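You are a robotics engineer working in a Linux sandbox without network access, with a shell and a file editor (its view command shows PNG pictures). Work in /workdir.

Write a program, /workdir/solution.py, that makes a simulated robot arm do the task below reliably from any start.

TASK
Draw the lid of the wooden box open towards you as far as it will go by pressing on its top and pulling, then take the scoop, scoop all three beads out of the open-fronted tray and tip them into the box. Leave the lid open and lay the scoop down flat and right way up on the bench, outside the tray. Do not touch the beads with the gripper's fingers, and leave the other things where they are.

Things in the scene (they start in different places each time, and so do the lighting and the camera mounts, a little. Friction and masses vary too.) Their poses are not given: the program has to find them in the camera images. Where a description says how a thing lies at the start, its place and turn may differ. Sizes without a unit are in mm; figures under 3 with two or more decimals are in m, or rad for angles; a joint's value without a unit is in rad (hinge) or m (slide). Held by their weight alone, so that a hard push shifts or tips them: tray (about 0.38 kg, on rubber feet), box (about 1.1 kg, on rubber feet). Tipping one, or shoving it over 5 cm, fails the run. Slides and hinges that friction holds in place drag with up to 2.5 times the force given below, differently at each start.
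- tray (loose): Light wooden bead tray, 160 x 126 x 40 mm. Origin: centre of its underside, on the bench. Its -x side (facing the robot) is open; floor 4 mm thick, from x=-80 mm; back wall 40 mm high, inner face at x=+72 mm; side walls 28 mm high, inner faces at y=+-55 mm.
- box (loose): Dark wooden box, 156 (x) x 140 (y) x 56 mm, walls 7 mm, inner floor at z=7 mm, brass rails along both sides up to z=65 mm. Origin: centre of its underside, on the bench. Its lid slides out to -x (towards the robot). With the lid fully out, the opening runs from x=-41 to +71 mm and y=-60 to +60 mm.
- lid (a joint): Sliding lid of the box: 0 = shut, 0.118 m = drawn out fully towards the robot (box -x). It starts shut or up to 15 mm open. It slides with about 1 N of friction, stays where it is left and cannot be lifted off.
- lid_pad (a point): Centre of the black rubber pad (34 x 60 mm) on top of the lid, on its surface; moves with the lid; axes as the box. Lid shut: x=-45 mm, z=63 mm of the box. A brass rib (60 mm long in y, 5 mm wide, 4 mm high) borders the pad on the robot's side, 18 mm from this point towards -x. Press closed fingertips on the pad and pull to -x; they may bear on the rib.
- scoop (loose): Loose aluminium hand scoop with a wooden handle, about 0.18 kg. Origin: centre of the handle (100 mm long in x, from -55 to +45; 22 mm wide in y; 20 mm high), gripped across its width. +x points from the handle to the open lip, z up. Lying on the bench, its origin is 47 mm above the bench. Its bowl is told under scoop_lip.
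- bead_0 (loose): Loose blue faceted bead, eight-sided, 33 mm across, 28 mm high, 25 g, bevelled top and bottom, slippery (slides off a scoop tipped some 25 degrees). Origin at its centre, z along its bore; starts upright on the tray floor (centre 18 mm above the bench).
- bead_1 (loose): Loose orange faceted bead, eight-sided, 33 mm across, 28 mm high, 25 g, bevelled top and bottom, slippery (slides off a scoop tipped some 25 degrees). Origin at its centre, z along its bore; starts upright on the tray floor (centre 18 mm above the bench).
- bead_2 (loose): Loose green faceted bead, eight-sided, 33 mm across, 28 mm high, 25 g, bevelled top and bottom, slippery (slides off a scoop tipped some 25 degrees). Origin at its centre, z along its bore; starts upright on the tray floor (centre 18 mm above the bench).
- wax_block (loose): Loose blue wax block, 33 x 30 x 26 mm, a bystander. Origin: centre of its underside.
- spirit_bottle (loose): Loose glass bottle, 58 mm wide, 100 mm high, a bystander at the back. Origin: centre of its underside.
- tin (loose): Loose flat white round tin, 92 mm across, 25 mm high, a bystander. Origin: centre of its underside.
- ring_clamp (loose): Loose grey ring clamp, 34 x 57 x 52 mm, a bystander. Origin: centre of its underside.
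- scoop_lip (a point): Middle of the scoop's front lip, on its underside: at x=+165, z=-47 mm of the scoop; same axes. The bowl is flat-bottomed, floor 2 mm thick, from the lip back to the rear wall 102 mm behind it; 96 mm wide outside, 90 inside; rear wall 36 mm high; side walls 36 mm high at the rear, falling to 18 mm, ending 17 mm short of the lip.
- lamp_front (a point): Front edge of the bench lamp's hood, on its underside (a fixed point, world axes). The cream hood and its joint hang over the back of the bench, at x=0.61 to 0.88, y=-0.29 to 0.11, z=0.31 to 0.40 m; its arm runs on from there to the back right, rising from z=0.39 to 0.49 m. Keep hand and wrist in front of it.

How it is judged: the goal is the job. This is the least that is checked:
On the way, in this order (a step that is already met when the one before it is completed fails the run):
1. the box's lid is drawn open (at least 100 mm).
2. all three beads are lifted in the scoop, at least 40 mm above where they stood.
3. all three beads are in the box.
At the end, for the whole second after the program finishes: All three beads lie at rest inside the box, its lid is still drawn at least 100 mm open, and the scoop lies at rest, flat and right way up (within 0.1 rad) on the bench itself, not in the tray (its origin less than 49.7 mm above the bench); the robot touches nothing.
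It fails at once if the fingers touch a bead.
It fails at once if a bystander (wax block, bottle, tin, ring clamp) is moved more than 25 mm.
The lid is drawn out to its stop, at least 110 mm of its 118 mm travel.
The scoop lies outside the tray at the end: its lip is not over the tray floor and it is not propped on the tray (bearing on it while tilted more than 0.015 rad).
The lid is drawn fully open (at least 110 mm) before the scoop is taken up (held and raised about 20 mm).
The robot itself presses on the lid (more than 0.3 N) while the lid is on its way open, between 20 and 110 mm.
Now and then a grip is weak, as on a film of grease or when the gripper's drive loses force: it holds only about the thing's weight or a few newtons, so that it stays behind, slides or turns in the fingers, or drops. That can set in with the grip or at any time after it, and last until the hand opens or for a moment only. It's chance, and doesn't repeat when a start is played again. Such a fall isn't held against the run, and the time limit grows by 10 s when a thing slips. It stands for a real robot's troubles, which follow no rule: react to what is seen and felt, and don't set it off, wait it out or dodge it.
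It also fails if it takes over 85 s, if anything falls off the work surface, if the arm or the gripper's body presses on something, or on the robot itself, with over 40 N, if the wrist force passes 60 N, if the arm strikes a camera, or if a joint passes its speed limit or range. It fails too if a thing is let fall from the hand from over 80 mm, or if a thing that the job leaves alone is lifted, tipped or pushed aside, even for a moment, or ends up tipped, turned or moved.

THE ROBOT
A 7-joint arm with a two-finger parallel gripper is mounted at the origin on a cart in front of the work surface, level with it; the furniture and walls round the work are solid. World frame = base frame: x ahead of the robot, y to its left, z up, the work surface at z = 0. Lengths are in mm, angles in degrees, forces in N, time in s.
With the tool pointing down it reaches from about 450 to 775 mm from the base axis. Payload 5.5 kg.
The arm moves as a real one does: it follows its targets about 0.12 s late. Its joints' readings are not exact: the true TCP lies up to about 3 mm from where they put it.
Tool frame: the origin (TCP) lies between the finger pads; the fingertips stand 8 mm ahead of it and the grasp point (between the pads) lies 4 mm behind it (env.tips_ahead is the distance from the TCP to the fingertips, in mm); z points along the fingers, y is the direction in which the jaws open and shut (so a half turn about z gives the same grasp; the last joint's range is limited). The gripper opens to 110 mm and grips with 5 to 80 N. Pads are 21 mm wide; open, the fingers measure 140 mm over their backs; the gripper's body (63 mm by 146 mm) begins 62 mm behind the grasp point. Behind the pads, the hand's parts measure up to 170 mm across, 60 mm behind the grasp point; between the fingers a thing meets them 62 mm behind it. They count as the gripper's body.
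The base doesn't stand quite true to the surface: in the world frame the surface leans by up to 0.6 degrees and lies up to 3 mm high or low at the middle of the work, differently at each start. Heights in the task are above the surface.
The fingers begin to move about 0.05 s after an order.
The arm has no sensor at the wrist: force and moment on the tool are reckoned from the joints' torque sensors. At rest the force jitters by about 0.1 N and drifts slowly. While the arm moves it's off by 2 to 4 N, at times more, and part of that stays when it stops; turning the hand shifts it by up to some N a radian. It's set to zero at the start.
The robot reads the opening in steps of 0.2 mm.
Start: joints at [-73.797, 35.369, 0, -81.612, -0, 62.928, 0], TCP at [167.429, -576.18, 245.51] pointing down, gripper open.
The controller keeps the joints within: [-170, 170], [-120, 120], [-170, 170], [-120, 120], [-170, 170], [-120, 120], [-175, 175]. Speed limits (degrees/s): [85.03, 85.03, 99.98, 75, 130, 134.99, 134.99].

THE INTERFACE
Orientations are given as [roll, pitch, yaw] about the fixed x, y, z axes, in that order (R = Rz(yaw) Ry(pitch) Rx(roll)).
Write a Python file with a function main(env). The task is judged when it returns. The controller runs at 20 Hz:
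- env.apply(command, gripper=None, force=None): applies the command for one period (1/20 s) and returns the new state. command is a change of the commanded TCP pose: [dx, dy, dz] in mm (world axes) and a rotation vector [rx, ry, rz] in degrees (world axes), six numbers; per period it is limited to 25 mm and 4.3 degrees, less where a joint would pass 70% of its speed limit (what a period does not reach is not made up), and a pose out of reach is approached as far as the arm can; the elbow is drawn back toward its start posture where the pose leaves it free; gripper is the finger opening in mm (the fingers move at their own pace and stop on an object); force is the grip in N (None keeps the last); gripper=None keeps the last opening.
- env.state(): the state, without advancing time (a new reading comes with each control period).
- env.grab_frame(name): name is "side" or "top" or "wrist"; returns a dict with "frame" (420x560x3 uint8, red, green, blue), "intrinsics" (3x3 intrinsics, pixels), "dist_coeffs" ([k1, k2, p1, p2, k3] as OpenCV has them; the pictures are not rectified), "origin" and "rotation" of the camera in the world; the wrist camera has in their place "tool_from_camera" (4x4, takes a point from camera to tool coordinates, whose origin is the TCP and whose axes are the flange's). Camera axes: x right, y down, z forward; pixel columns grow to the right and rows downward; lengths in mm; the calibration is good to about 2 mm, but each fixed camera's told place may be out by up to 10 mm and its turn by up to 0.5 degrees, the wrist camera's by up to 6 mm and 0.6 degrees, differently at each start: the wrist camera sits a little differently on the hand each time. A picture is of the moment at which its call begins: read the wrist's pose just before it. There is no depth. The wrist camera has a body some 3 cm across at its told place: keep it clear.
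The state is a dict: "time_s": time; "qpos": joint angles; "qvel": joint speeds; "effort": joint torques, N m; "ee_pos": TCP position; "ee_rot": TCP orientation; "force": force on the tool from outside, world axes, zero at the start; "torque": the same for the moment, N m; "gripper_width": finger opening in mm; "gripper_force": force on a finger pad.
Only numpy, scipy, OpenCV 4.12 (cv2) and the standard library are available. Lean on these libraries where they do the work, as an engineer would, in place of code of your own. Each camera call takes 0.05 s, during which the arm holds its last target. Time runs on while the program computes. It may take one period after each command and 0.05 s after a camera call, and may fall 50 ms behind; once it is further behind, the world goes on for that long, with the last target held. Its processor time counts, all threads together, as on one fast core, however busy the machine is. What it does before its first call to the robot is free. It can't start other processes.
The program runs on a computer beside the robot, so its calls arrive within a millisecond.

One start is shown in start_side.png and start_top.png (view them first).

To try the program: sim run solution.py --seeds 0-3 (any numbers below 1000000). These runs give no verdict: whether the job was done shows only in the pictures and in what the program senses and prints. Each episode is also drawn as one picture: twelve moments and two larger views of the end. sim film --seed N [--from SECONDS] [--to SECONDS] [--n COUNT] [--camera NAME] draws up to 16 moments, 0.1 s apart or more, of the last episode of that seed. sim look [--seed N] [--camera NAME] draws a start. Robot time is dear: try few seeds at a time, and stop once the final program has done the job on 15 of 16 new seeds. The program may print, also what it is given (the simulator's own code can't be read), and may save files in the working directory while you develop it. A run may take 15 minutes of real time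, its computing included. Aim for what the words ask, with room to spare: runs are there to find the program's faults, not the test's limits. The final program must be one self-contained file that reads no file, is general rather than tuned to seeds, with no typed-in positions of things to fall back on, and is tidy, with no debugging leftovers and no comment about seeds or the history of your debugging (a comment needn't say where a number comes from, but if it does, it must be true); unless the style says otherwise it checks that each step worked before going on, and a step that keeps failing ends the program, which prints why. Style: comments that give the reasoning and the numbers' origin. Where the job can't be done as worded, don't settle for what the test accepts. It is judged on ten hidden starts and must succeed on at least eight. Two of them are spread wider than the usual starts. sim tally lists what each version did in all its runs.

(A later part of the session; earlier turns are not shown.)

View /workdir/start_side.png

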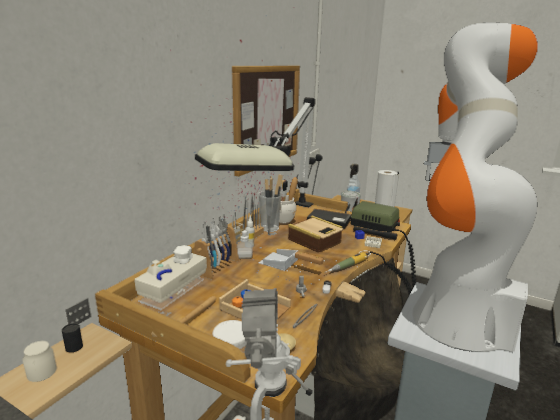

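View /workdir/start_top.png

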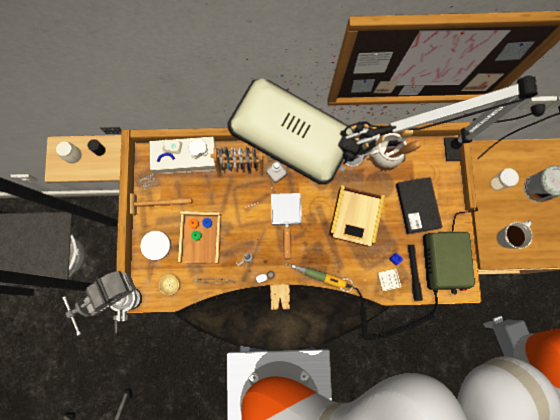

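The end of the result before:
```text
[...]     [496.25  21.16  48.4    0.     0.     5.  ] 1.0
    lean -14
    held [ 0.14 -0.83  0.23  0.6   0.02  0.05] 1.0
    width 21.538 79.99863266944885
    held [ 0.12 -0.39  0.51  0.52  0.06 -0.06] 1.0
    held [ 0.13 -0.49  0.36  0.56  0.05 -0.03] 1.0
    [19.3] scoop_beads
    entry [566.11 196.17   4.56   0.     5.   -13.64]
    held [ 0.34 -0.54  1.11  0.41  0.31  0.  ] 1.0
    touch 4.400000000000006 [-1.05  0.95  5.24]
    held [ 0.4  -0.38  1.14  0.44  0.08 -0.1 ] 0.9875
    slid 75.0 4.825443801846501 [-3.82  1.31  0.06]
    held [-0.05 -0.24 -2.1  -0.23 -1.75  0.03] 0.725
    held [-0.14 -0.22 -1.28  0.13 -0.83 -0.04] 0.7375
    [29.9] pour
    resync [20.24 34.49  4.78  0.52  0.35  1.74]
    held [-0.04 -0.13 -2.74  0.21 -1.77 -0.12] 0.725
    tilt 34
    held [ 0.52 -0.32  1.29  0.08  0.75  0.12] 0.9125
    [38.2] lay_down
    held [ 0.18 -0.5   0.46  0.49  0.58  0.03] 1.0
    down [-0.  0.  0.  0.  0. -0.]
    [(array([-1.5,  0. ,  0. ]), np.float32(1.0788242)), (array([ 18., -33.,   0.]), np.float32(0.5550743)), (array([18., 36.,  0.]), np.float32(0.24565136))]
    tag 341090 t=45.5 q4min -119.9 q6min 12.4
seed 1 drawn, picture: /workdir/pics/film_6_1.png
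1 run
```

View /workdir/pics/film_6_1.png

```bash
cd /workdir; cat > show.py <<'E'
import pickle,sys,cv2,numpy as np
np.set_printoptions(precision=2,suppress=True,linewidth=200)
log,shots=pickle.load(open(f'd/r_{sys.argv[1]}.pkl','rb'))
if len(sys.argv)>2:
    k=int(sys.argv[4]) if len(sys.argv)>4 else 1
    for s,c,n in log[::k]:
        if float(sys.argv[2])<=s['time_s']<=float(sys.argv[3]): print('%.2f'%s['time_s'],s['ee_pos'],s['force'],s['torque'],'%.1f %.1f'%(s['gripper_width'],s['gripper_force']),n[1])
else:
    I=[]
    for f in shots:
        J=cv2.resize(f['frame'][...,::-1],(400,300),interpolation=cv2.INTER_AREA);cv2.putText(J,'%.1f'%f['state']['time_s'],(0,20),0,.7,(0,0,255),2);I.append(J)
    if len(I)>25: I=[I[int(i)] for i in np.linspace(0,len(I)-1,25)]
    I+=[I[0]*0]*(-len(I)%5)
    cv2.imwrite('m.png',np.vstack([np.hstack(I[i:i+5]) for i in range(0,len(I),5)]))
E
python3 show.py 341090; python3 show.py 341090 4.5 11; python3 show.py 341090 21.5 28
```

View /workdir/m.png

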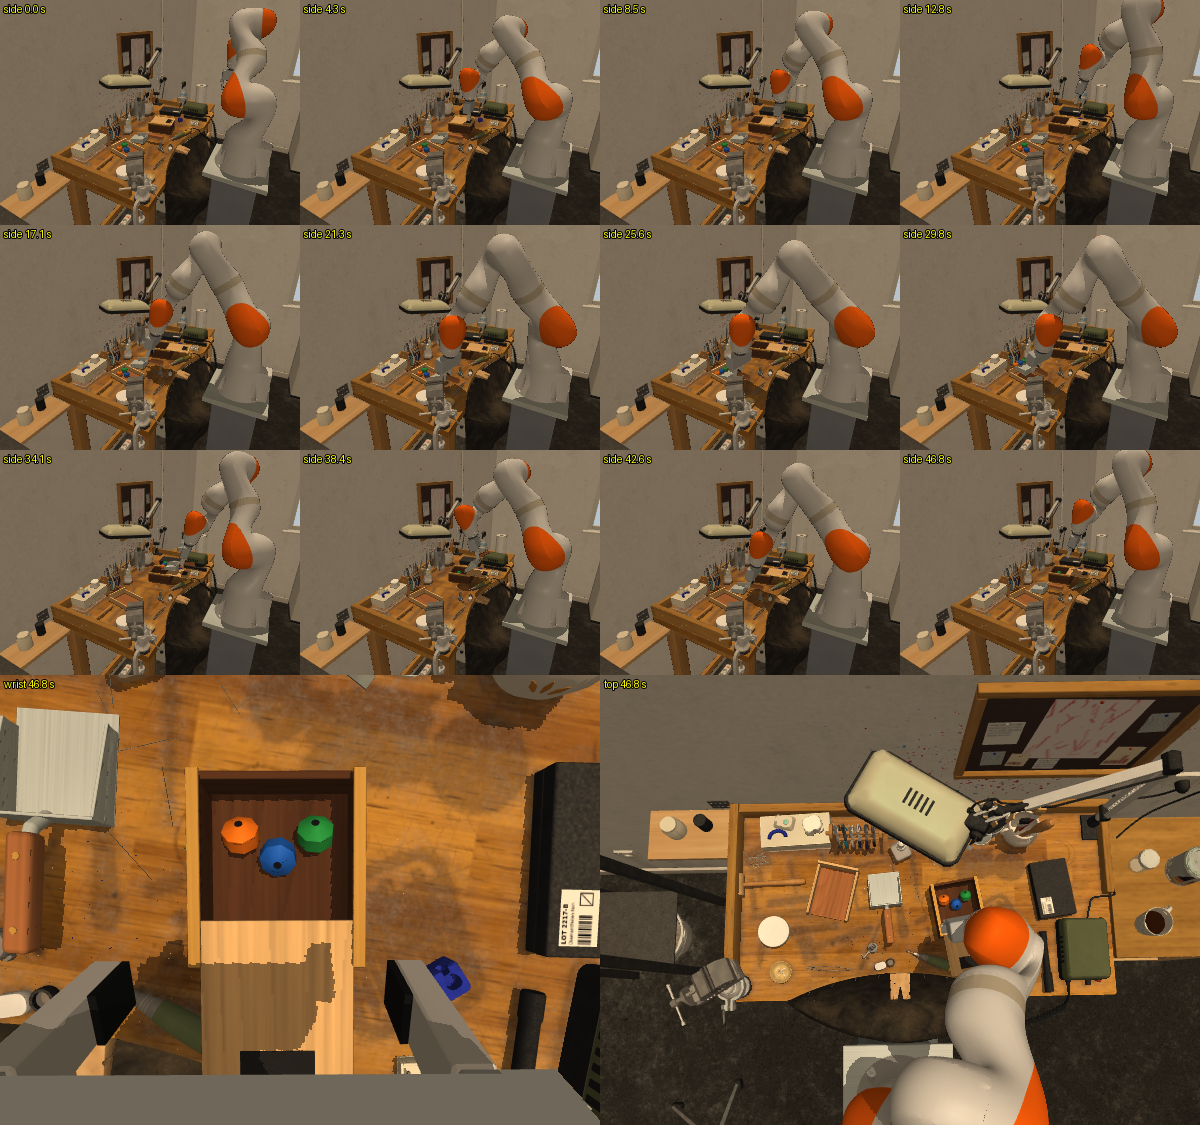

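```text
4.50 [ 497.51 -192.87   79.48] [1.09 8.5  0.02] [ 0.2  -0.07 -0.7 ] 0.5 0.0 settle
4.55 [ 497.51 -192.86   79.48] [ 0.94  8.46 -0.3 ] [ 0.21 -0.06 -0.71] 0.5 0.0 settle
4.60 [ 497.51 -192.86   79.48] [ 1.14  8.41 -0.47] [ 0.21 -0.05 -0.7 ] 0.5 0.0 settle
4.65 [ 497.52 -192.87   79.48] [ 0.96  8.21 -0.22] [ 0.22 -0.05 -0.71] 0.5 0.0 settle
4.70 [ 497.51 -192.87   79.48] [ 0.76  8.34 -0.27] [ 0.22 -0.06 -0.71] 0.5 0.0 settle
4.75 [ 497.51 -192.86   79.47] [ 1.01  8.6  -0.18] [ 0.22 -0.05 -0.7 ] 0.5 0.0 settle
4.80 [ 497.52 -192.87   79.48] [ 1.11  8.63 -0.23] [ 0.22 -0.05 -0.7 ] 0.5 0.0 settle
4.85 [ 497.52 -192.87   79.48] [ 1.1   8.46 -0.31] [ 0.22 -0.06 -0.69] 0.5 0.0 wait
4.90 [ 497.52 -192.87   79.48] [ 0.9   8.4  -0.12] [ 0.22 -0.04 -0.7 ] 0.5 0.0 wait
4.95 [ 497.51 -192.87   79.48] [ 1.04  8.3  -0.19] [ 0.21 -0.05 -0.71] 0.5 0.0 wait
5.00 [ 497.52 -192.87   79.46] [0.8  8.23 0.01] [ 0.21 -0.05 -0.71] 0.5 0.0 touch
5.05 [ 497.53 -192.87   79.29] [0.92 8.56 0.27] [ 0.22 -0.03 -0.71] 0.5 0.0 touch
5.10 [ 497.53 -192.87   78.95] [1.24 8.76 0.05] [ 0.23 -0.02 -0.73] 0.5 0.0 touch
5.15 [ 497.53 -192.87   78.51] [1.37 8.75 0.92] [ 0.22  0.02 -0.74] 0.5 0.0 touch
5.20 [ 497.52 -192.88   78.03] [1.48 8.8  0.93] [ 0.23  0.03 -0.75] 0.5 0.0 touch
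5.25 [ 497.52 -192.87   77.54] [1.28 9.   0.86] [ 0.25  0.05 -0.77] 0.5 0.0 touch
5.30 [ 497.52 -192.88   77.05] [1.36 8.68 0.95] [ 0.24  0.03 -0.74] 0.5 0.0 touch
5.35 [ 497.52 -192.87   76.54] [1.48 8.45 1.02] [ 0.22  0.04 -0.72] 0.5 0.0 touch
5.40 [ 497.52 -192.87   76.04] [1.6  8.09 1.63] [ 0.22  0.08 -0.7 ] 0.5 0.0 touch
5.45 [ 497.51 -192.88   75.54] [1.07 7.49 1.47] [ 0.22  0.09 -0.63] 0.5 0.0 touch
5.50 [ 497.51 -192.86   75.04] [1.29 7.49 1.23] [ 0.21  0.06 -0.64] 0.5 0.0 touch
5.55 [ 497.52 -192.87   74.55] [1.56 7.82 1.12] [ 0.22  0.05 -0.67] 0.5 0.0 touch
5.60 [ 497.52 -192.86   74.04] [0.59 7.89 1.18] [ 0.22  0.08 -0.67] 0.5 0.0 touch
5.65 [ 497.51 -192.87   73.54] [0.53 7.58 0.8 ] [ 0.21  0.06 -0.63] 0.5 0.0 touch
5.70 [ 497.52 -192.87   73.05] [0.74 7.4  1.36] [ 0.21  0.08 -0.63] 0.5 0.0 touch
5.75 [ 497.51 -192.87   72.54] [1.05 7.3  1.61] [ 0.2  0.1 -0.6] 0.5 0.0 touch
5.80 [ 497.52 -192.87   72.05] [1.1  6.77 1.33] [ 0.19  0.07 -0.57] 0.5 0.0 touch
5.85 [ 497.56 -192.89   71.66] [-0.96  8.6  18.74] [ 0.53  0.47 -0.56] 0.5 8.8 touch
5.90 [ 497.84 -192.87   71.48] [-1.17 10.93 29.34] [ 0.93  0.48 -0.59] 0.5 14.1 wait
5.95 [ 498.06 -192.84   71.39] [-1.52 12.09 33.84] [ 1.12  0.51 -0.61] 0.5 16.4 wait
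6.00 [ 498.18 -192.84   71.36] [-2.19 11.96 35.36] [ 1.18  0.54 -0.6 ] 0.5 17.1 wait
6.05 [ 498.23 -192.83   71.35] [-1.74 12.38 35.81] [ 1.2   0.55 -0.6 ] 0.5 17.3 wait
6.10 [ 498.24 -192.83   71.35] [-1.85 12.36 36.1 ] [ 1.23  0.54 -0.6 ] 0.5 17.4 wait
6.15 [ 498.25 -192.83   71.34] [-1.87 12.35 36.02] [ 1.22  0.55 -0.59] 0.5 17.4 wait
6.20 [ 498.25 -192.83   71.34] [-1.86 12.46 36.08] [ 1.24  0.55 -0.59] 0.5 17.4 wait
6.25 [ 498.26 -192.83   71.35] [-1.9  12.45 36.07] [ 1.22  0.57 -0.59] 0.5 17.4 wait
6.30 [ 498.25 -192.83   71.36] [-1.52 12.33 35.49] [ 1.23  0.5  -0.6 ] 0.5 17.2 open_lid
6.35 [ 498.21 -192.84   71.41] [ 0.63 12.27 31.24] [ 1.25  0.03 -0.6 ] 0.5 15.2 open_lid
6.40 [ 498.06 -192.85   71.49] [ 0.79 11.66 27.13] [ 1.09  0.   -0.6 ] 0.5 12.9 open_lid
6.45 [ 497.7  -192.9    71.56] [ 1.36 11.22 22.54] [ 0.95 -0.03 -0.63] 0.5 10.7 open_lid
6.50 [ 497.26 -192.96   71.65] [ 2.34  9.99 17.9 ] [ 0.78 -0.12 -0.6 ] 0.5 8.5 open_lid
6.55 [ 496.73 -193.04   71.73] [ 3.1   9.99 13.21] [ 0.64 -0.17 -0.66] 0.5 6.4 open_lid
6.60 [ 496.11 -193.14   71.82] [3.62 9.17 8.74] [ 0.51 -0.22 -0.66] 0.5 4.2 open_lid
6.65 [ 495.4  -193.24   71.91] [3.89 8.93 4.93] [ 0.37 -0.24 -0.68] 0.5 2.1 open_lid
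6.70 [ 494.56 -193.37   71.99] [2.78 7.67 1.69] [ 0.23 -0.15 -0.64] 0.5 0.4 open_lid
6.75 [ 493.49 -193.54   72.03] [2.1  7.32 0.29] [ 0.2  -0.03 -0.62] 0.5 0.0 open_lid
6.80 [ 492.37 -193.71   72.06] [3.08 7.51 0.31] [ 0.21 -0.05 -0.64] 0.5 0.0 open_lid
6.85 [ 491.12 -193.91   72.05] [ 2.68  8.33 -0.01] [ 0.22 -0.09 -0.71] 0.5 0.0 open_lid
6.90 [ 489.6  -194.14   72.01] [ 3.06  7.8  -0.19] [ 0.21 -0.15 -0.67] 0.5 0.1 open_lid
6.95 [ 487.93 -194.42   71.96] [4.8  8.38 2.08] [ 0.27 -0.35 -0.69] 0.5 0.8 open_lid
7.00 [ 486.14 -194.74   71.94] [5.67 7.91 4.06] [ 0.27 -0.32 -0.65] 0.5 1.6 open_lid
7.05 [ 484.25 -195.06   71.92] [5.43 7.05 3.88] [ 0.25 -0.41 -0.58] 0.5 2.2 open_lid
7.10 [ 482.32 -195.39   71.93] [3.74 6.77 4.66] [ 0.23 -0.32 -0.55] 0.5 2.3 open_lid
7.15 [ 480.35 -195.72   71.94] [3.68 6.9  4.38] [ 0.19 -0.34 -0.55] 0.5 2.1 open_lid
7.20 [ 478.39 -196.03   71.97] [3.4  6.16 3.55] [ 0.13 -0.35 -0.54] 0.5 1.8 open_lid
7.25 [ 476.4  -196.37   72.  ] [2.78 6.51 2.6 ] [ 0.12 -0.37 -0.57] 0.5 1.4 open_lid
7.30 [ 474.41 -196.7    72.02] [3.1  6.24 2.01] [ 0.05 -0.37 -0.57] 0.5 1.2 open_lid
7.35 [ 472.44 -197.03   72.04] [3.37 5.63 2.71] [ 0.01 -0.32 -0.56] 0.5 1.1 open_lid
7.40 [ 470.47 -197.37   72.03] [4.01 5.8  3.02] [-0.01 -0.35 -0.56] 0.5 1.3 open_lid
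7.45 [ 468.51 -197.69   72.04] [2.62 6.36 2.8 ] [-0.02 -0.37 -0.6 ] 0.5 1.5 open_lid
7.50 [ 466.53 -198.01   72.04] [2.87 6.71 3.49] [-0.05 -0.35 -0.65] 0.5 1.6 open_lid
7.55 [ 464.57 -198.34   72.06] [3.12 5.96 3.47] [-0.07 -0.35 -0.6 ] 0.5 1.7 open_lid
7.60 [ 462.6  -198.69   72.06] [3.94 6.23 3.17] [-0.11 -0.41 -0.63] 0.5 1.6 open_lid
7.65 [ 460.63 -199.01   72.08] [4.82 4.93 3.08] [-0.15 -0.43 -0.56] 0.5 1.6 open_lid
7.70 [ 458.66 -199.34   72.1 ] [5.01 5.35 3.24] [-0.17 -0.41 -0.61] 0.5 1.5 open_lid
7.75 [ 456.68 -199.67   72.1 ] [5.28 4.67 4.23] [-0.21 -0.36 -0.58] 0.5 1.5 open_lid
7.80 [ 454.71 -199.99   72.12] [4.88 4.99 4.  ] [-0.24 -0.36 -0.59] 0.5 1.4 open_lid
7.85 [ 452.74 -200.33   72.14] [4.41 5.46 3.07] [-0.19 -0.39 -0.63] 0.5 1.3 open_lid
7.90 [ 450.74 -200.62   72.16] [4.53 5.16 2.33] [-0.14 -0.42 -0.56] 0.5 1.1 open_lid
7.95 [ 448.76 -200.92   72.17] [5.01 4.39 2.89] [-0.14 -0.38 -0.5 ] 0.5 1.1 open_lid
8.00 [ 446.79 -201.23   72.18] [5.4  4.65 3.21] [-0.18 -0.39 -0.53] 0.5 1.2 open_lid
8.05 [ 444.82 -201.57   72.18] [4.14 4.91 3.33] [-0.2  -0.36 -0.53] 0.5 1.3 open_lid
8.10 [ 442.87 -201.9    72.2 ] [4.43 4.89 3.55] [-0.22 -0.36 -0.58] 0.5 1.3 open_lid
8.15 [ 440.88 -202.23   72.21] [4.65 5.88 3.64] [-0.22 -0.36 -0.67] 0.5 1.2 open_lid
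8.20 [ 438.9  -202.53   72.22] [4.62 5.9  3.  ] [-0.17 -0.37 -0.64] 0.5 1.2 open_lid
8.25 [ 436.93 -202.84   72.24] [3.47 6.56 2.47] [-0.11 -0.37 -0.68] 0.5 1.2 open_lid
8.30 [ 434.94 -203.15   72.25] [3.72 4.86 2.99] [-0.15 -0.35 -0.53] 0.5 1.2 open_lid
8.35 [ 432.98 -203.47   72.26] [3.56 4.44 2.68] [-0.21 -0.4  -0.51] 0.5 1.2 open_lid
8.40 [ 431.   -203.79   72.26] [3.84 5.38 2.82] [-0.2 -0.4 -0.6] 0.5 1.3 open_lid
8.45 [ 429.04 -204.12   72.27] [3.88 5.44 2.07] [-0.24 -0.45 -0.6 ] 0.5 1.4 open_lid
8.50 [ 427.07 -204.46   72.28] [4.04 4.95 3.77] [-0.26 -0.37 -0.57] 0.5 1.5 open_lid
8.55 [ 425.11 -204.78   72.27] [3.69 4.95 4.13] [-0.29 -0.36 -0.58] 0.5 1.7 open_lid
8.60 [ 423.15 -205.12   72.28] [3.7  5.21 3.67] [-0.31 -0.39 -0.6 ] 0.5 1.7 open_lid
8.65 [ 421.17 -205.44   72.3 ] [3.76 4.41 3.25] [-0.36 -0.41 -0.57] 0.5 1.5 open_lid
8.70 [ 419.18 -205.76   72.32] [3.52 4.58 3.1 ] [-0.28 -0.4  -0.55] 0.5 1.4 open_lid
8.75 [ 417.2  -206.06   72.34] [4.03 5.58 2.87] [-0.25 -0.42 -0.62] 0.5 1.4 open_lid
8.80 [ 415.22 -206.36   72.35] [3.79 5.84 2.83] [-0.23 -0.39 -0.66] 0.5 1.3 open_lid
8.85 [ 413.25 -206.68   72.36] [3.79 5.36 3.63] [-0.25 -0.33 -0.61] 0.5 1.4 open_lid
8.90 [ 411.28 -207.01   72.37] [3.48 4.74 3.94] [-0.31 -0.33 -0.57] 0.5 1.4 open_lid
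8.95 [ 409.31 -207.33   72.38] [3.6  4.95 2.43] [-0.32 -0.45 -0.6 ] 0.5 1.4 open_lid
9.00 [ 407.33 -207.64   72.4 ] [3.8  5.52 2.32] [-0.23 -0.44 -0.62] 0.5 1.3 open_lid
9.05 [ 405.35 -207.96   72.41] [4.7  5.19 2.55] [-0.25 -0.44 -0.6 ] 0.5 1.4 open_lid
9.10 [ 403.38 -208.28   72.41] [4.47 3.94 2.72] [-0.31 -0.46 -0.52] 0.5 1.5 open_lid
9.15 [ 401.42 -208.61   72.41] [4.75 3.42 4.21] [-0.35 -0.37 -0.48] 0.5 1.6 open_lid
9.20 [ 399.49 -208.93   72.41] [4.09 4.2  4.58] [-0.34 -0.32 -0.57] 0.5 1.8 open_lid
9.25 [ 398.   -209.18   72.42] [3.97 4.69 3.75] [-0.35 -0.35 -0.6 ] 0.5 1.7 open_lid
9.30 [ 397.07 -209.34   72.46] [3.7  6.01 2.82] [-0.23 -0.39 -0.68] 0.5 1.3 open_lid
9.35 [ 396.41 -209.42   72.49] [3.59 6.13 3.01] [-0.19 -0.34 -0.66] 0.5 1.3 open_lid
9.40 [ 395.82 -209.48   72.5 ] [3.49 5.89 2.41] [-0.19 -0.39 -0.64] 0.5 1.3 open_lid
9.45 [ 395.28 -209.55   72.5 ] [3.93 5.3  2.67] [-0.2  -0.39 -0.59] 0.5 1.2 open_lid
9.50 [ 394.77 -209.63   72.5 ] [4.34 5.14 2.64] [-0.22 -0.4  -0.57] 0.5 1.3 open_lid
9.55 [ 394.28 -209.71   72.5 ] [4.24 5.69 2.9 ] [-0.21 -0.38 -0.64] 0.5 1.3 open_lid
9.60 [ 393.79 -209.79   72.5 ] [4.34 5.79 3.22] [-0.21 -0.38 -0.65] 0.5 1.4 open_lid
9.65 [ 393.3  -209.88   72.5 ] [4.36 5.47 3.64] [-0.22 -0.33 -0.63] 0.5 1.4 open_lid
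9.70 [ 392.8  -209.96   72.51] [4.49 5.8  3.61] [-0.22 -0.35 -0.65] 0.5 1.4 open_lid
9.75 [ 392.3  -210.03   72.51] [4.   5.77 3.92] [-0.23 -0.29 -0.65] 0.5 1.2 open_lid
9.80 [ 391.8  -210.1    72.53] [2.91 5.77 3.37] [-0.12 -0.28 -0.6 ] 0.5 1.1 open_lid
9.85 [ 391.28 -210.15   72.54] [2.93 6.12 2.73] [-0.06 -0.29 -0.59] 0.5 1.0 open_lid
9.90 [ 390.78 -210.21   72.56] [2.56 6.7  2.07] [ 0.02 -0.32 -0.61] 0.5 0.9 open_lid
9.95 [ 390.27 -210.27   72.57] [2.71 5.97 1.56] [-0.04 -0.35 -0.58] 0.5 0.9 open_lid
10.00 [ 389.78 -210.35   72.56] [2.91 5.86 1.27] [-0.06 -0.38 -0.57] 0.5 0.9 open_lid
10.05 [ 389.29 -210.44   72.55] [3.37 5.96 2.5 ] [-0.07 -0.35 -0.58] 0.5 1.1 open_lid
10.10 [ 388.81 -210.52   72.52] [3.3  5.83 2.93] [-0.05 -0.35 -0.56] 0.5 1.4 open_lid
10.15 [ 388.33 -210.61   72.51] [3.94 5.85 3.93] [-0.04 -0.31 -0.57] 0.5 1.7 open_lid
10.20 [ 387.84 -210.68   72.5 ] [4.59 5.72 3.92] [-0.03 -0.36 -0.58] 0.5 1.8 open_lid
10.25 [ 387.36 -210.77   72.52] [4.05 5.47 3.1 ] [-0.06 -0.37 -0.54] 0.5 1.7 open_lid
10.30 [ 386.85 -210.85   72.54] [4.24 5.58 2.7 ] [-0.08 -0.42 -0.57] 0.5 1.5 open_lid
10.35 [ 386.35 -210.93   72.54] [3.96 5.13 2.96] [-0.09 -0.36 -0.53] 0.5 1.3 open_lid
10.40 [ 385.86 -211.02   72.55] [4.32 5.29 2.8 ] [-0.13 -0.36 -0.54] 0.5 1.3 open_lid
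10.45 [ 385.37 -211.1    72.56] [4.53 5.74 3.19] [-0.09 -0.32 -0.58] 0.5 1.3 open_lid
10.50 [ 384.87 -211.18   72.56] [4.81 6.18 3.37] [-0.09 -0.33 -0.64] 0.5 1.3 open_lid
10.55 [ 384.38 -211.26   72.57] [4.55 6.17 2.7 ] [-0.1  -0.38 -0.63] 0.5 1.2 open_lid
10.60 [ 383.89 -211.34   72.57] [4.98 6.1  2.13] [-0.12 -0.42 -0.65] 0.5 1.2 open_lid
10.65 [ 383.39 -211.42   72.58] [4.67 5.91 2.29] [-0.13 -0.41 -0.61] 0.5 1.1 open_lid
10.70 [ 382.9  -211.5    72.58] [4.64 5.71 2.1 ] [-0.14 -0.43 -0.62] 0.5 1.2 open_lid
10.75 [ 382.41 -211.59   72.57] [4.9  5.3  2.65] [-0.16 -0.43 -0.56] 0.5 1.3 open_lid
10.80 [ 381.92 -211.67   72.56] [4.97 5.09 3.34] [-0.15 -0.37 -0.56] 0.5 1.5 open_lid
10.85 [ 381.62 -211.75   72.58] [9.95 8.02 1.68] [ 0.34 -1.34 -0.62] 0.5 3.2 open_lid
10.90 [ 381.26 -211.78   72.59] [9.99 8.02 1.6 ] [ 0.36 -1.3  -0.62] 0.5 3.2 open_lid
10.95 [ 380.78 -211.83   72.6 ] [9.09 8.04 0.49] [ 0.35 -1.28 -0.62] 0.5 3.1 move
11.00 [ 380.34 -211.82   72.91] [ 6.94  7.33 -5.2 ] [ 0.25 -0.82 -0.63] 0.5 1.6 move
21.52 [439.92 226.74  67.14] [ 2.15  4.99 -0.87] [ 0.32  0.34 -0.43] 21.5 80.0 settle
21.57 [439.93 226.72  67.15] [ 2.25  4.87 -0.84] [ 0.33  0.34 -0.43] 21.5 80.0 settle
21.62 [439.95 226.69  67.15] [ 2.22  5.05 -0.79] [ 0.31  0.34 -0.43] 21.5 80.0 settle
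21.67 [439.95 226.7   67.15] [ 2.01  4.91 -0.69] [ 0.34  0.34 -0.43] 21.5 80.0 settle
21.77 [439.93 226.72  67.15] [ 2.11  4.99 -0.78] [ 0.34  0.34 -0.42] 21.5 80.0 wait
21.82 [439.93 226.72  67.14] [ 2.37  5.02 -0.66] [ 0.33  0.35 -0.41] 21.5 80.0 wait
21.87 [439.93 226.73  67.15] [ 2.1   4.79 -0.75] [ 0.33  0.35 -0.43] 21.5 80.0 wait
21.92 [439.93 226.72  67.14] [ 2.16  5.   -0.69] [ 0.33  0.34 -0.42] 21.5 80.0 touch
21.97 [439.93 226.74  67.  ] [ 1.9   4.96 -1.18] [ 0.31  0.33 -0.4 ] 21.5 80.0 touch
22.02 [439.92 226.77  66.72] [ 1.94  4.86 -1.26] [ 0.31  0.34 -0.41] 21.5 80.0 touch
22.07 [439.94 226.72  66.37] [ 2.68  5.05 -0.98] [ 0.31  0.32 -0.44] 21.5 80.0 touch
22.12 [439.93 226.72  65.99] [ 2.19  5.1  -1.15] [ 0.32  0.34 -0.43] 21.5 80.0 touch
22.17 [439.93 226.74  65.6 ] [ 2.29  5.09 -1.05] [ 0.31  0.33 -0.44] 21.5 80.0 touch
22.22 [439.93 226.73  65.2 ] [ 2.01  4.94 -0.98] [ 0.32  0.34 -0.42] 21.5 80.0 touch
22.27 [439.94 226.7   64.8 ] [ 2.39  4.64 -0.98] [ 0.31  0.34 -0.41] 21.5 80.0 touch
22.32 [439.94 226.7   64.4 ] [ 2.2   4.74 -0.66] [ 0.33  0.38 -0.42] 21.5 80.0 touch
22.37 [439.94 226.7   64.  ] [ 2.19  5.27 -0.35] [ 0.36  0.38 -0.45] 21.5 80.0 touch
22.42 [439.93 226.72  63.6 ] [ 1.83  5.2  -0.55] [ 0.35  0.38 -0.43] 21.5 80.0 touch
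22.47 [439.94 226.72  63.2 ] [ 1.89  5.08 -0.49] [ 0.35  0.38 -0.43] 21.5 80.0 touch
22.52 [439.93 226.72  62.8 ] [1.77 4.97 0.04] [ 0.35  0.42 -0.43] 21.5 80.0 touch
22.57 [439.93 226.72  62.4 ] [1.67 5.47 0.04] [ 0.37  0.43 -0.43] 21.5 80.0 touch
22.62 [439.93 226.72  62.  ] [ 1.41  5.76 -0.07] [ 0.4   0.44 -0.44] 21.5 80.0 touch
22.67 [439.93 226.72  61.6 ] [ 1.51  5.68 -0.19] [ 0.39  0.42 -0.44] 21.5 80.0 touch
22.72 [439.92 226.74  61.19] [ 1.56  6.02 -0.47] [ 0.39  0.4  -0.47] 21.5 80.0 touch
22.77 [439.92 226.75  60.8 ] [ 2.24  5.65 -0.09] [ 0.38  0.38 -0.47] 21.5 80.0 touch
22.82 [439.93 226.76  60.4 ] [1.79 5.31 1.12] [ 0.38  0.31 -0.46] 21.5 80.0 touch
22.87 [439.96 226.75  60.04] [1.67 5.92 2.5 ] [ 0.38  0.16 -0.5 ] 21.5 80.0 wait
22.92 [439.99 226.78  59.8 ] [1.23 6.21 3.63] [ 0.37  0.11 -0.53] 21.5 80.0 wait
22.97 [440.02 226.78  59.7 ] [0.87 6.31 4.19] [ 0.36  0.08 -0.54] 21.5 80.0 wait
23.02 [440.03 226.78  59.67] [0.87 6.36 4.42] [ 0.35  0.09 -0.54] 21.5 80.0 wait
23.07 [440.05 226.75  59.66] [1.03 6.37 4.48] [ 0.29  0.05 -0.58] 21.5 80.0 wait
23.12 [440.05 226.76  59.65] [1.16 5.92 4.69] [ 0.27  0.04 -0.6 ] 21.5 80.0 wait
23.17 [440.04 226.76  59.64] [1.06 5.95 4.63] [ 0.27  0.04 -0.6 ] 21.5 80.0 wait
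23.22 [440.04 226.77  59.64] [1.14 5.89 4.51] [ 0.28  0.05 -0.59] 21.5 80.0 wait
23.32 [440.07 226.74  59.64] [-0.15  6.    4.58] [ 0.28  0.14 -0.59] 21.5 80.0 scoop_beads
23.37 [440.52 226.7   59.67] [-0.06  6.32  4.22] [ 0.4   0.14 -0.48] 21.5 80.0 scoop_beads
23.42 [441.56 226.47  59.77] [0.97 6.45 3.3 ] [ 0.4   0.11 -0.49] 21.5 80.0 scoop_beads
23.47 [442.86 226.14  59.89] [0.97 6.79 2.72] [ 0.42  0.14 -0.5 ] 21.5 80.0 scoop_beads
23.52 [444.23 225.79  59.99] [1.08 6.52 1.66] [ 0.4   0.16 -0.49] 21.5 80.0 scoop_beads
23.57 [445.66 225.43  60.08] [0.68 6.96 0.84] [ 0.4   0.18 -0.51] 21.5 80.0 scoop_beads
23.62 [447.1  225.06  60.14] [0.97 6.37 0.68] [ 0.38  0.18 -0.47] 21.5 80.0 scoop_beads
23.67 [448.54 224.7   60.19] [1.22 6.03 0.13] [ 0.36  0.19 -0.46] 21.5 80.0 scoop_beads
23.72 [449.99 224.34  60.21] [1.32 5.73 0.26] [ 0.35  0.22 -0.45] 21.5 80.0 scoop_beads
23.77 [451.45 223.99  60.23] [ 0.98  5.5  -0.34] [ 0.31  0.21 -0.42] 21.5 80.0 scoop_beads
23.82 [452.89 223.63  60.23] [1.67 5.28 0.49] [ 0.35  0.23 -0.44] 21.5 80.0 scoop_beads
23.87 [454.35 223.27  60.24] [ 1.3   5.11 -0.13] [ 0.32  0.21 -0.4 ] 21.5 80.0 scoop_beads
23.92 [455.82 222.92  60.24] [ 1.19  5.4  -0.7 ] [ 0.32  0.19 -0.41] 21.5 80.0 scoop_beads
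23.97 [457.27 222.57  60.24] [ 1.56  6.22 -0.53] [ 0.33  0.19 -0.46] 21.5 80.0 scoop_beads
24.02 [458.72 222.22  60.23] [ 0.42  6.   -0.68] [ 0.34  0.25 -0.41] 21.5 80.0 scoop_beads
24.07 [460.18 221.86  60.21] [ 0.31  5.02 -1.02] [ 0.28  0.2  -0.35] 21.5 80.0 scoop_beads
24.12 [461.63 221.51  60.19] [ 0.83  5.37 -0.53] [ 0.3   0.23 -0.4 ] 21.5 80.0 scoop_beads
24.17 [463.09 221.16  60.17] [-0.28  6.02  1.13] [ 0.42  0.37 -0.39] 21.5 80.0 scoop_beads
24.22 [464.55 220.8   60.15] [0.45 6.21 0.07] [ 0.37  0.24 -0.43] 21.5 80.0 scoop_beads
24.27 [466.01 220.45  60.14] [-0.22  5.84  1.06] [ 0.39  0.34 -0.41] 21.5 80.0 scoop_beads
24.32 [467.46 220.09  60.15] [0.05 5.57 0.38] [ 0.39  0.29 -0.41] 21.5 80.0 scoop_beads
24.37 [468.92 219.74  60.16] [ 0.09  6.54 -0.26] [ 0.37  0.27 -0.43] 21.5 80.0 scoop_beads
24.42 [470.38 219.37  60.17] [ 0.05  6.39 -0.16] [ 0.37  0.28 -0.41] 21.5 80.0 scoop_beads
24.47 [471.83 219.03  60.18] [-0.15  5.5  -0.64] [ 0.32  0.26 -0.37] 21.5 80.0 scoop_beads
24.52 [473.29 218.67  60.18] [ 0.98  6.33 -0.7 ] [ 0.34  0.23 -0.48] 21.5 80.0 scoop_beads
24.57 [474.75 218.32  60.16] [ 0.95  6.04 -0.2 ] [ 0.36  0.26 -0.46] 21.5 80.0 scoop_beads
24.62 [476.2  217.97  60.14] [ 1.17  5.82 -0.14] [ 0.35  0.25 -0.45] 21.5 80.0 scoop_beads
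24.67 [477.67 217.61  60.13] [1.26 6.12 0.13] [ 0.37  0.25 -0.48] 21.5 80.0 scoop_beads
24.72 [479.12 217.26  60.12] [0.47 6.73 0.61] [ 0.4   0.32 -0.47] 21.5 80.0 scoop_beads
24.77 [480.58 216.91  60.12] [0.77 5.91 0.34] [ 0.37  0.29 -0.44] 21.5 80.0 scoop_beads
24.82 [482.03 216.55  60.12] [0.39 5.6  0.02] [ 0.35  0.3  -0.39] 21.5 80.0 scoop_beads
24.87 [483.49 216.2   60.13] [0.88 4.75 0.62] [ 0.35  0.31 -0.37] 21.5 80.0 scoop_beads
24.92 [484.94 215.85  60.13] [1.03 5.79 0.05] [ 0.36  0.29 -0.44] 21.5 80.0 scoop_beads
24.97 [486.39 215.5   60.13] [ 0.65  6.17 -0.75] [ 0.39  0.29 -0.44] 21.5 80.0 scoop_beads
25.02 [487.84 215.15  60.14] [ 1.33  5.9  -0.05] [ 0.4   0.32 -0.44] 21.5 80.0 scoop_beads
25.07 [489.29 214.8   60.13] [ 0.77  5.63 -0.36] [ 0.37  0.33 -0.44] 21.5 80.0 scoop_beads
25.12 [490.75 214.44  60.12] [1.55 6.14 0.09] [ 0.42  0.3  -0.5 ] 21.5 80.0 scoop_beads
25.17 [492.21 214.08  60.11] [1.27 6.08 1.07] [ 0.42  0.37 -0.48] 21.5 80.0 scoop_beads
25.22 [493.67 213.72  60.1 ] [0.69 6.83 1.12] [ 0.46  0.42 -0.49] 21.5 80.0 scoop_beads
25.27 [495.14 213.36  60.11] [0.92 6.44 0.43] [ 0.42  0.34 -0.49] 21.5 80.0 scoop_beads
25.32 [496.6  213.02  60.14] [1.17 6.52 0.34] [ 0.43  0.35 -0.48] 21.5 80.0 scoop_beads
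25.37 [498.05 212.66  60.15] [ 0.93  6.26 -1.35] [ 0.35  0.27 -0.48] 21.5 80.0 scoop_beads
25.42 [499.51 212.29  60.16] [ 0.37  5.52 -0.23] [ 0.36  0.36 -0.41] 21.5 80.0 scoop_beads
25.47 [500.97 211.94  60.15] [ 0.78  6.2  -0.43] [ 0.4   0.34 -0.45] 21.5 80.0 scoop_beads
25.52 [502.42 211.59  60.13] [ 0.89  6.1  -1.07] [ 0.37  0.28 -0.44] 21.5 80.0 scoop_beads
25.57 [503.88 211.24  60.12] [ 0.87  5.98 -0.82] [ 0.38  0.28 -0.42] 21.5 80.0 scoop_beads
25.62 [505.35 210.89  60.11] [ 1.09  5.46 -0.81] [ 0.34  0.27 -0.4 ] 21.5 80.0 scoop_beads
25.67 [506.81 210.54  60.08] [ 1.26  6.06 -0.12] [ 0.42  0.39 -0.45] 21.5 80.0 scoop_beads
25.72 [508.16 210.2   60.04] [-0.04  7.1   0.62] [ 0.52  0.6  -0.52] 21.5 80.0 scoop_beads
25.77 [509.57 209.86  60.  ] [0.32 6.49 0.58] [ 0.44  0.43 -0.45] 21.5 80.0 scoop_beads
25.82 [511.11 209.5   60.01] [0.37 6.46 0.13] [ 0.43  0.38 -0.46] 21.5 80.0 scoop_beads
25.87 [512.59 209.14  60.03] [ 0.19  6.57 -0.47] [ 0.41  0.37 -0.46] 21.5 80.0 scoop_beads
25.92 [514.05 208.78  60.03] [ 0.1   6.64 -0.54] [ 0.43  0.39 -0.47] 21.5 80.0 scoop_beads
25.97 [515.51 208.42  60.03] [ 1.54  5.95 -0.16] [ 0.39  0.33 -0.48] 21.5 80.0 scoop_beads
26.02 [516.97 208.07  60.02] [ 0.86  5.08 -0.39] [ 0.37  0.37 -0.39] 21.5 80.0 scoop_beads
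26.07 [518.38 207.71  60.  ] [-1.31  4.46  0.11] [ 0.3   0.67 -0.5 ] 21.5 80.0 scoop_beads
26.12 [519.73 207.33  59.96] [-2.48  4.89 -0.17] [ 0.36  0.74 -0.38] 21.5 80.0 scoop_beads
26.17 [520.85 207.1   59.96] [-2.54  6.11  0.31] [ 0.45  0.69 -0.38] 21.5 80.0 scoop_beads
26.22 [521.63 206.91  59.96] [-1.88  6.79 -0.1 ] [ 0.47  0.65 -0.47] 21.5 80.0 scoop_beads
26.27 [522.23 206.77  59.95] [-1.76  6.28  0.13] [ 0.46  0.66 -0.43] 21.5 80.0 scoop_beads
26.32 [522.77 206.65  59.96] [-1.21  6.2   0.38] [ 0.45  0.66 -0.45] 21.5 80.0 scoop_beads
26.37 [523.27 206.51  59.95] [-1.63  6.48  0.12] [ 0.44  0.67 -0.47] 21.5 80.0 scoop_beads
26.42 [523.75 206.39  59.95] [-1.91  5.69  0.07] [ 0.42  0.68 -0.41] 21.5 80.0 scoop_beads
26.47 [524.25 206.28  59.96] [-2.02  5.74 -0.06] [ 0.41  0.68 -0.41] 21.5 80.0 scoop_beads
26.52 [524.73 206.17  59.96] [-1.61  5.69 -0.11] [ 0.41  0.65 -0.4 ] 21.5 80.0 scoop_beads
26.57 [525.22 206.05  59.96] [-1.59  5.76 -0.1 ] [ 0.42  0.65 -0.41] 21.5 80.0 scoop_beads
26.62 [525.7  205.94  59.96] [-1.44  5.76  0.28] [ 0.45  0.68 -0.41] 21.5 80.0 scoop_beads
26.67 [526.19 205.83  59.96] [-1.55  5.43  0.86] [ 0.45  0.7  -0.39] 21.5 80.0 scoop_beads
26.72 [526.68 205.71  59.95] [-1.72  5.99  0.66] [ 0.48  0.71 -0.41] 21.5 80.0 scoop_beads
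26.77 [527.16 205.59  59.96] [-1.72  5.31  1.05] [ 0.47  0.73 -0.38] 21.5 80.0 scoop_beads
26.82 [527.65 205.47  59.98] [-1.52  5.3   1.02] [ 0.47  0.75 -0.37] 21.5 80.0 scoop_beads
26.87 [528.14 205.35  59.99] [-1.35  5.28  0.85] [ 0.48  0.74 -0.4 ] 21.5 80.0 scoop_beads
26.92 [528.62 205.24  60.01] [-1.45  5.65  0.13] [ 0.46  0.7  -0.4 ] 21.5 80.0 scoop_beads
26.97 [529.1  205.12  60.04] [-1.86  5.43 -0.6 ] [ 0.43  0.69 -0.37] 21.5 80.0 scoop_beads
27.02 [529.59 204.99  60.05] [-1.69  6.02 -0.61] [ 0.46  0.69 -0.41] 21.5 80.0 scoop_beads
27.07 [530.07 204.88  60.05] [-1.37  5.65  0.17] [ 0.48  0.72 -0.41] 21.5 80.0 scoop_beads
27.12 [530.56 204.76  60.03] [-1.15  5.49  0.08] [ 0.43  0.72 -0.39] 21.5 80.0 scoop_beads
27.17 [531.05 204.63  60.04] [-1.59  4.96 -0.02] [ 0.43  0.71 -0.32] 21.5 80.0 scoop_beads
27.22 [531.53 204.52  60.03] [-1.2   4.88 -0.43] [ 0.43  0.68 -0.36] 21.5 80.0 scoop_beads
27.27 [532.01 204.41  60.02] [-1.48  5.49 -0.79] [ 0.42  0.66 -0.39] 21.5 80.0 scoop_beads
27.32 [532.5  204.29  60.01] [-1.52  5.36 -0.55] [ 0.43  0.69 -0.36] 21.5 80.0 scoop_beads
27.37 [532.99 204.17  60.  ] [-1.76  5.81 -0.39] [ 0.43  0.68 -0.4 ] 21.5 80.0 scoop_beads
27.42 [533.46 204.06  59.98] [-1.62  6.24 -0.67] [ 0.45  0.67 -0.42] 21.5 80.0 scoop_beads
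27.47 [533.95 203.94  59.96] [-1.93  5.57 -0.6 ] [ 0.41  0.66 -0.38] 21.5 80.0 scoop_beads
27.52 [534.43 203.83  59.95] [-1.83  5.72 -0.27] [ 0.43  0.66 -0.4 ] 21.5 80.0 wait
27.57 [534.76 203.74  59.95] [-2.16  5.89 -0.31] [ 0.46  0.66 -0.39] 21.5 80.0 wait
27.62 [534.91 203.7   59.94] [-2.03  5.8   0.05] [ 0.46  0.69 -0.39] 21.5 80.0 wait
27.67 [534.96 203.69  59.93] [-2.21  5.83  0.18] [ 0.45  0.69 -0.38] 21.5 80.0 wait
27.77 [535.   203.7   59.94] [-2.26  5.97  0.22] [ 0.46  0.69 -0.39] 21.5 80.0 move
27.82 [535.   203.72  59.92] [-1.95  6.    0.19] [ 0.47  0.68 -0.38] 21.5 80.0 move
27.87 [534.97 203.74  59.88] [-2.08  6.4   0.18] [ 0.53  0.69 -0.38] 21.5 80.0 move
27.92 [534.91 203.74  59.74] [-1.93  6.45 -0.12] [ 0.52  0.68 -0.38] 21.5 80.0 move
27.97 [534.78 203.75  59.44] [-1.23  6.8   0.12] [ 0.55  0.69 -0.41] 21.5 80.0 move
```

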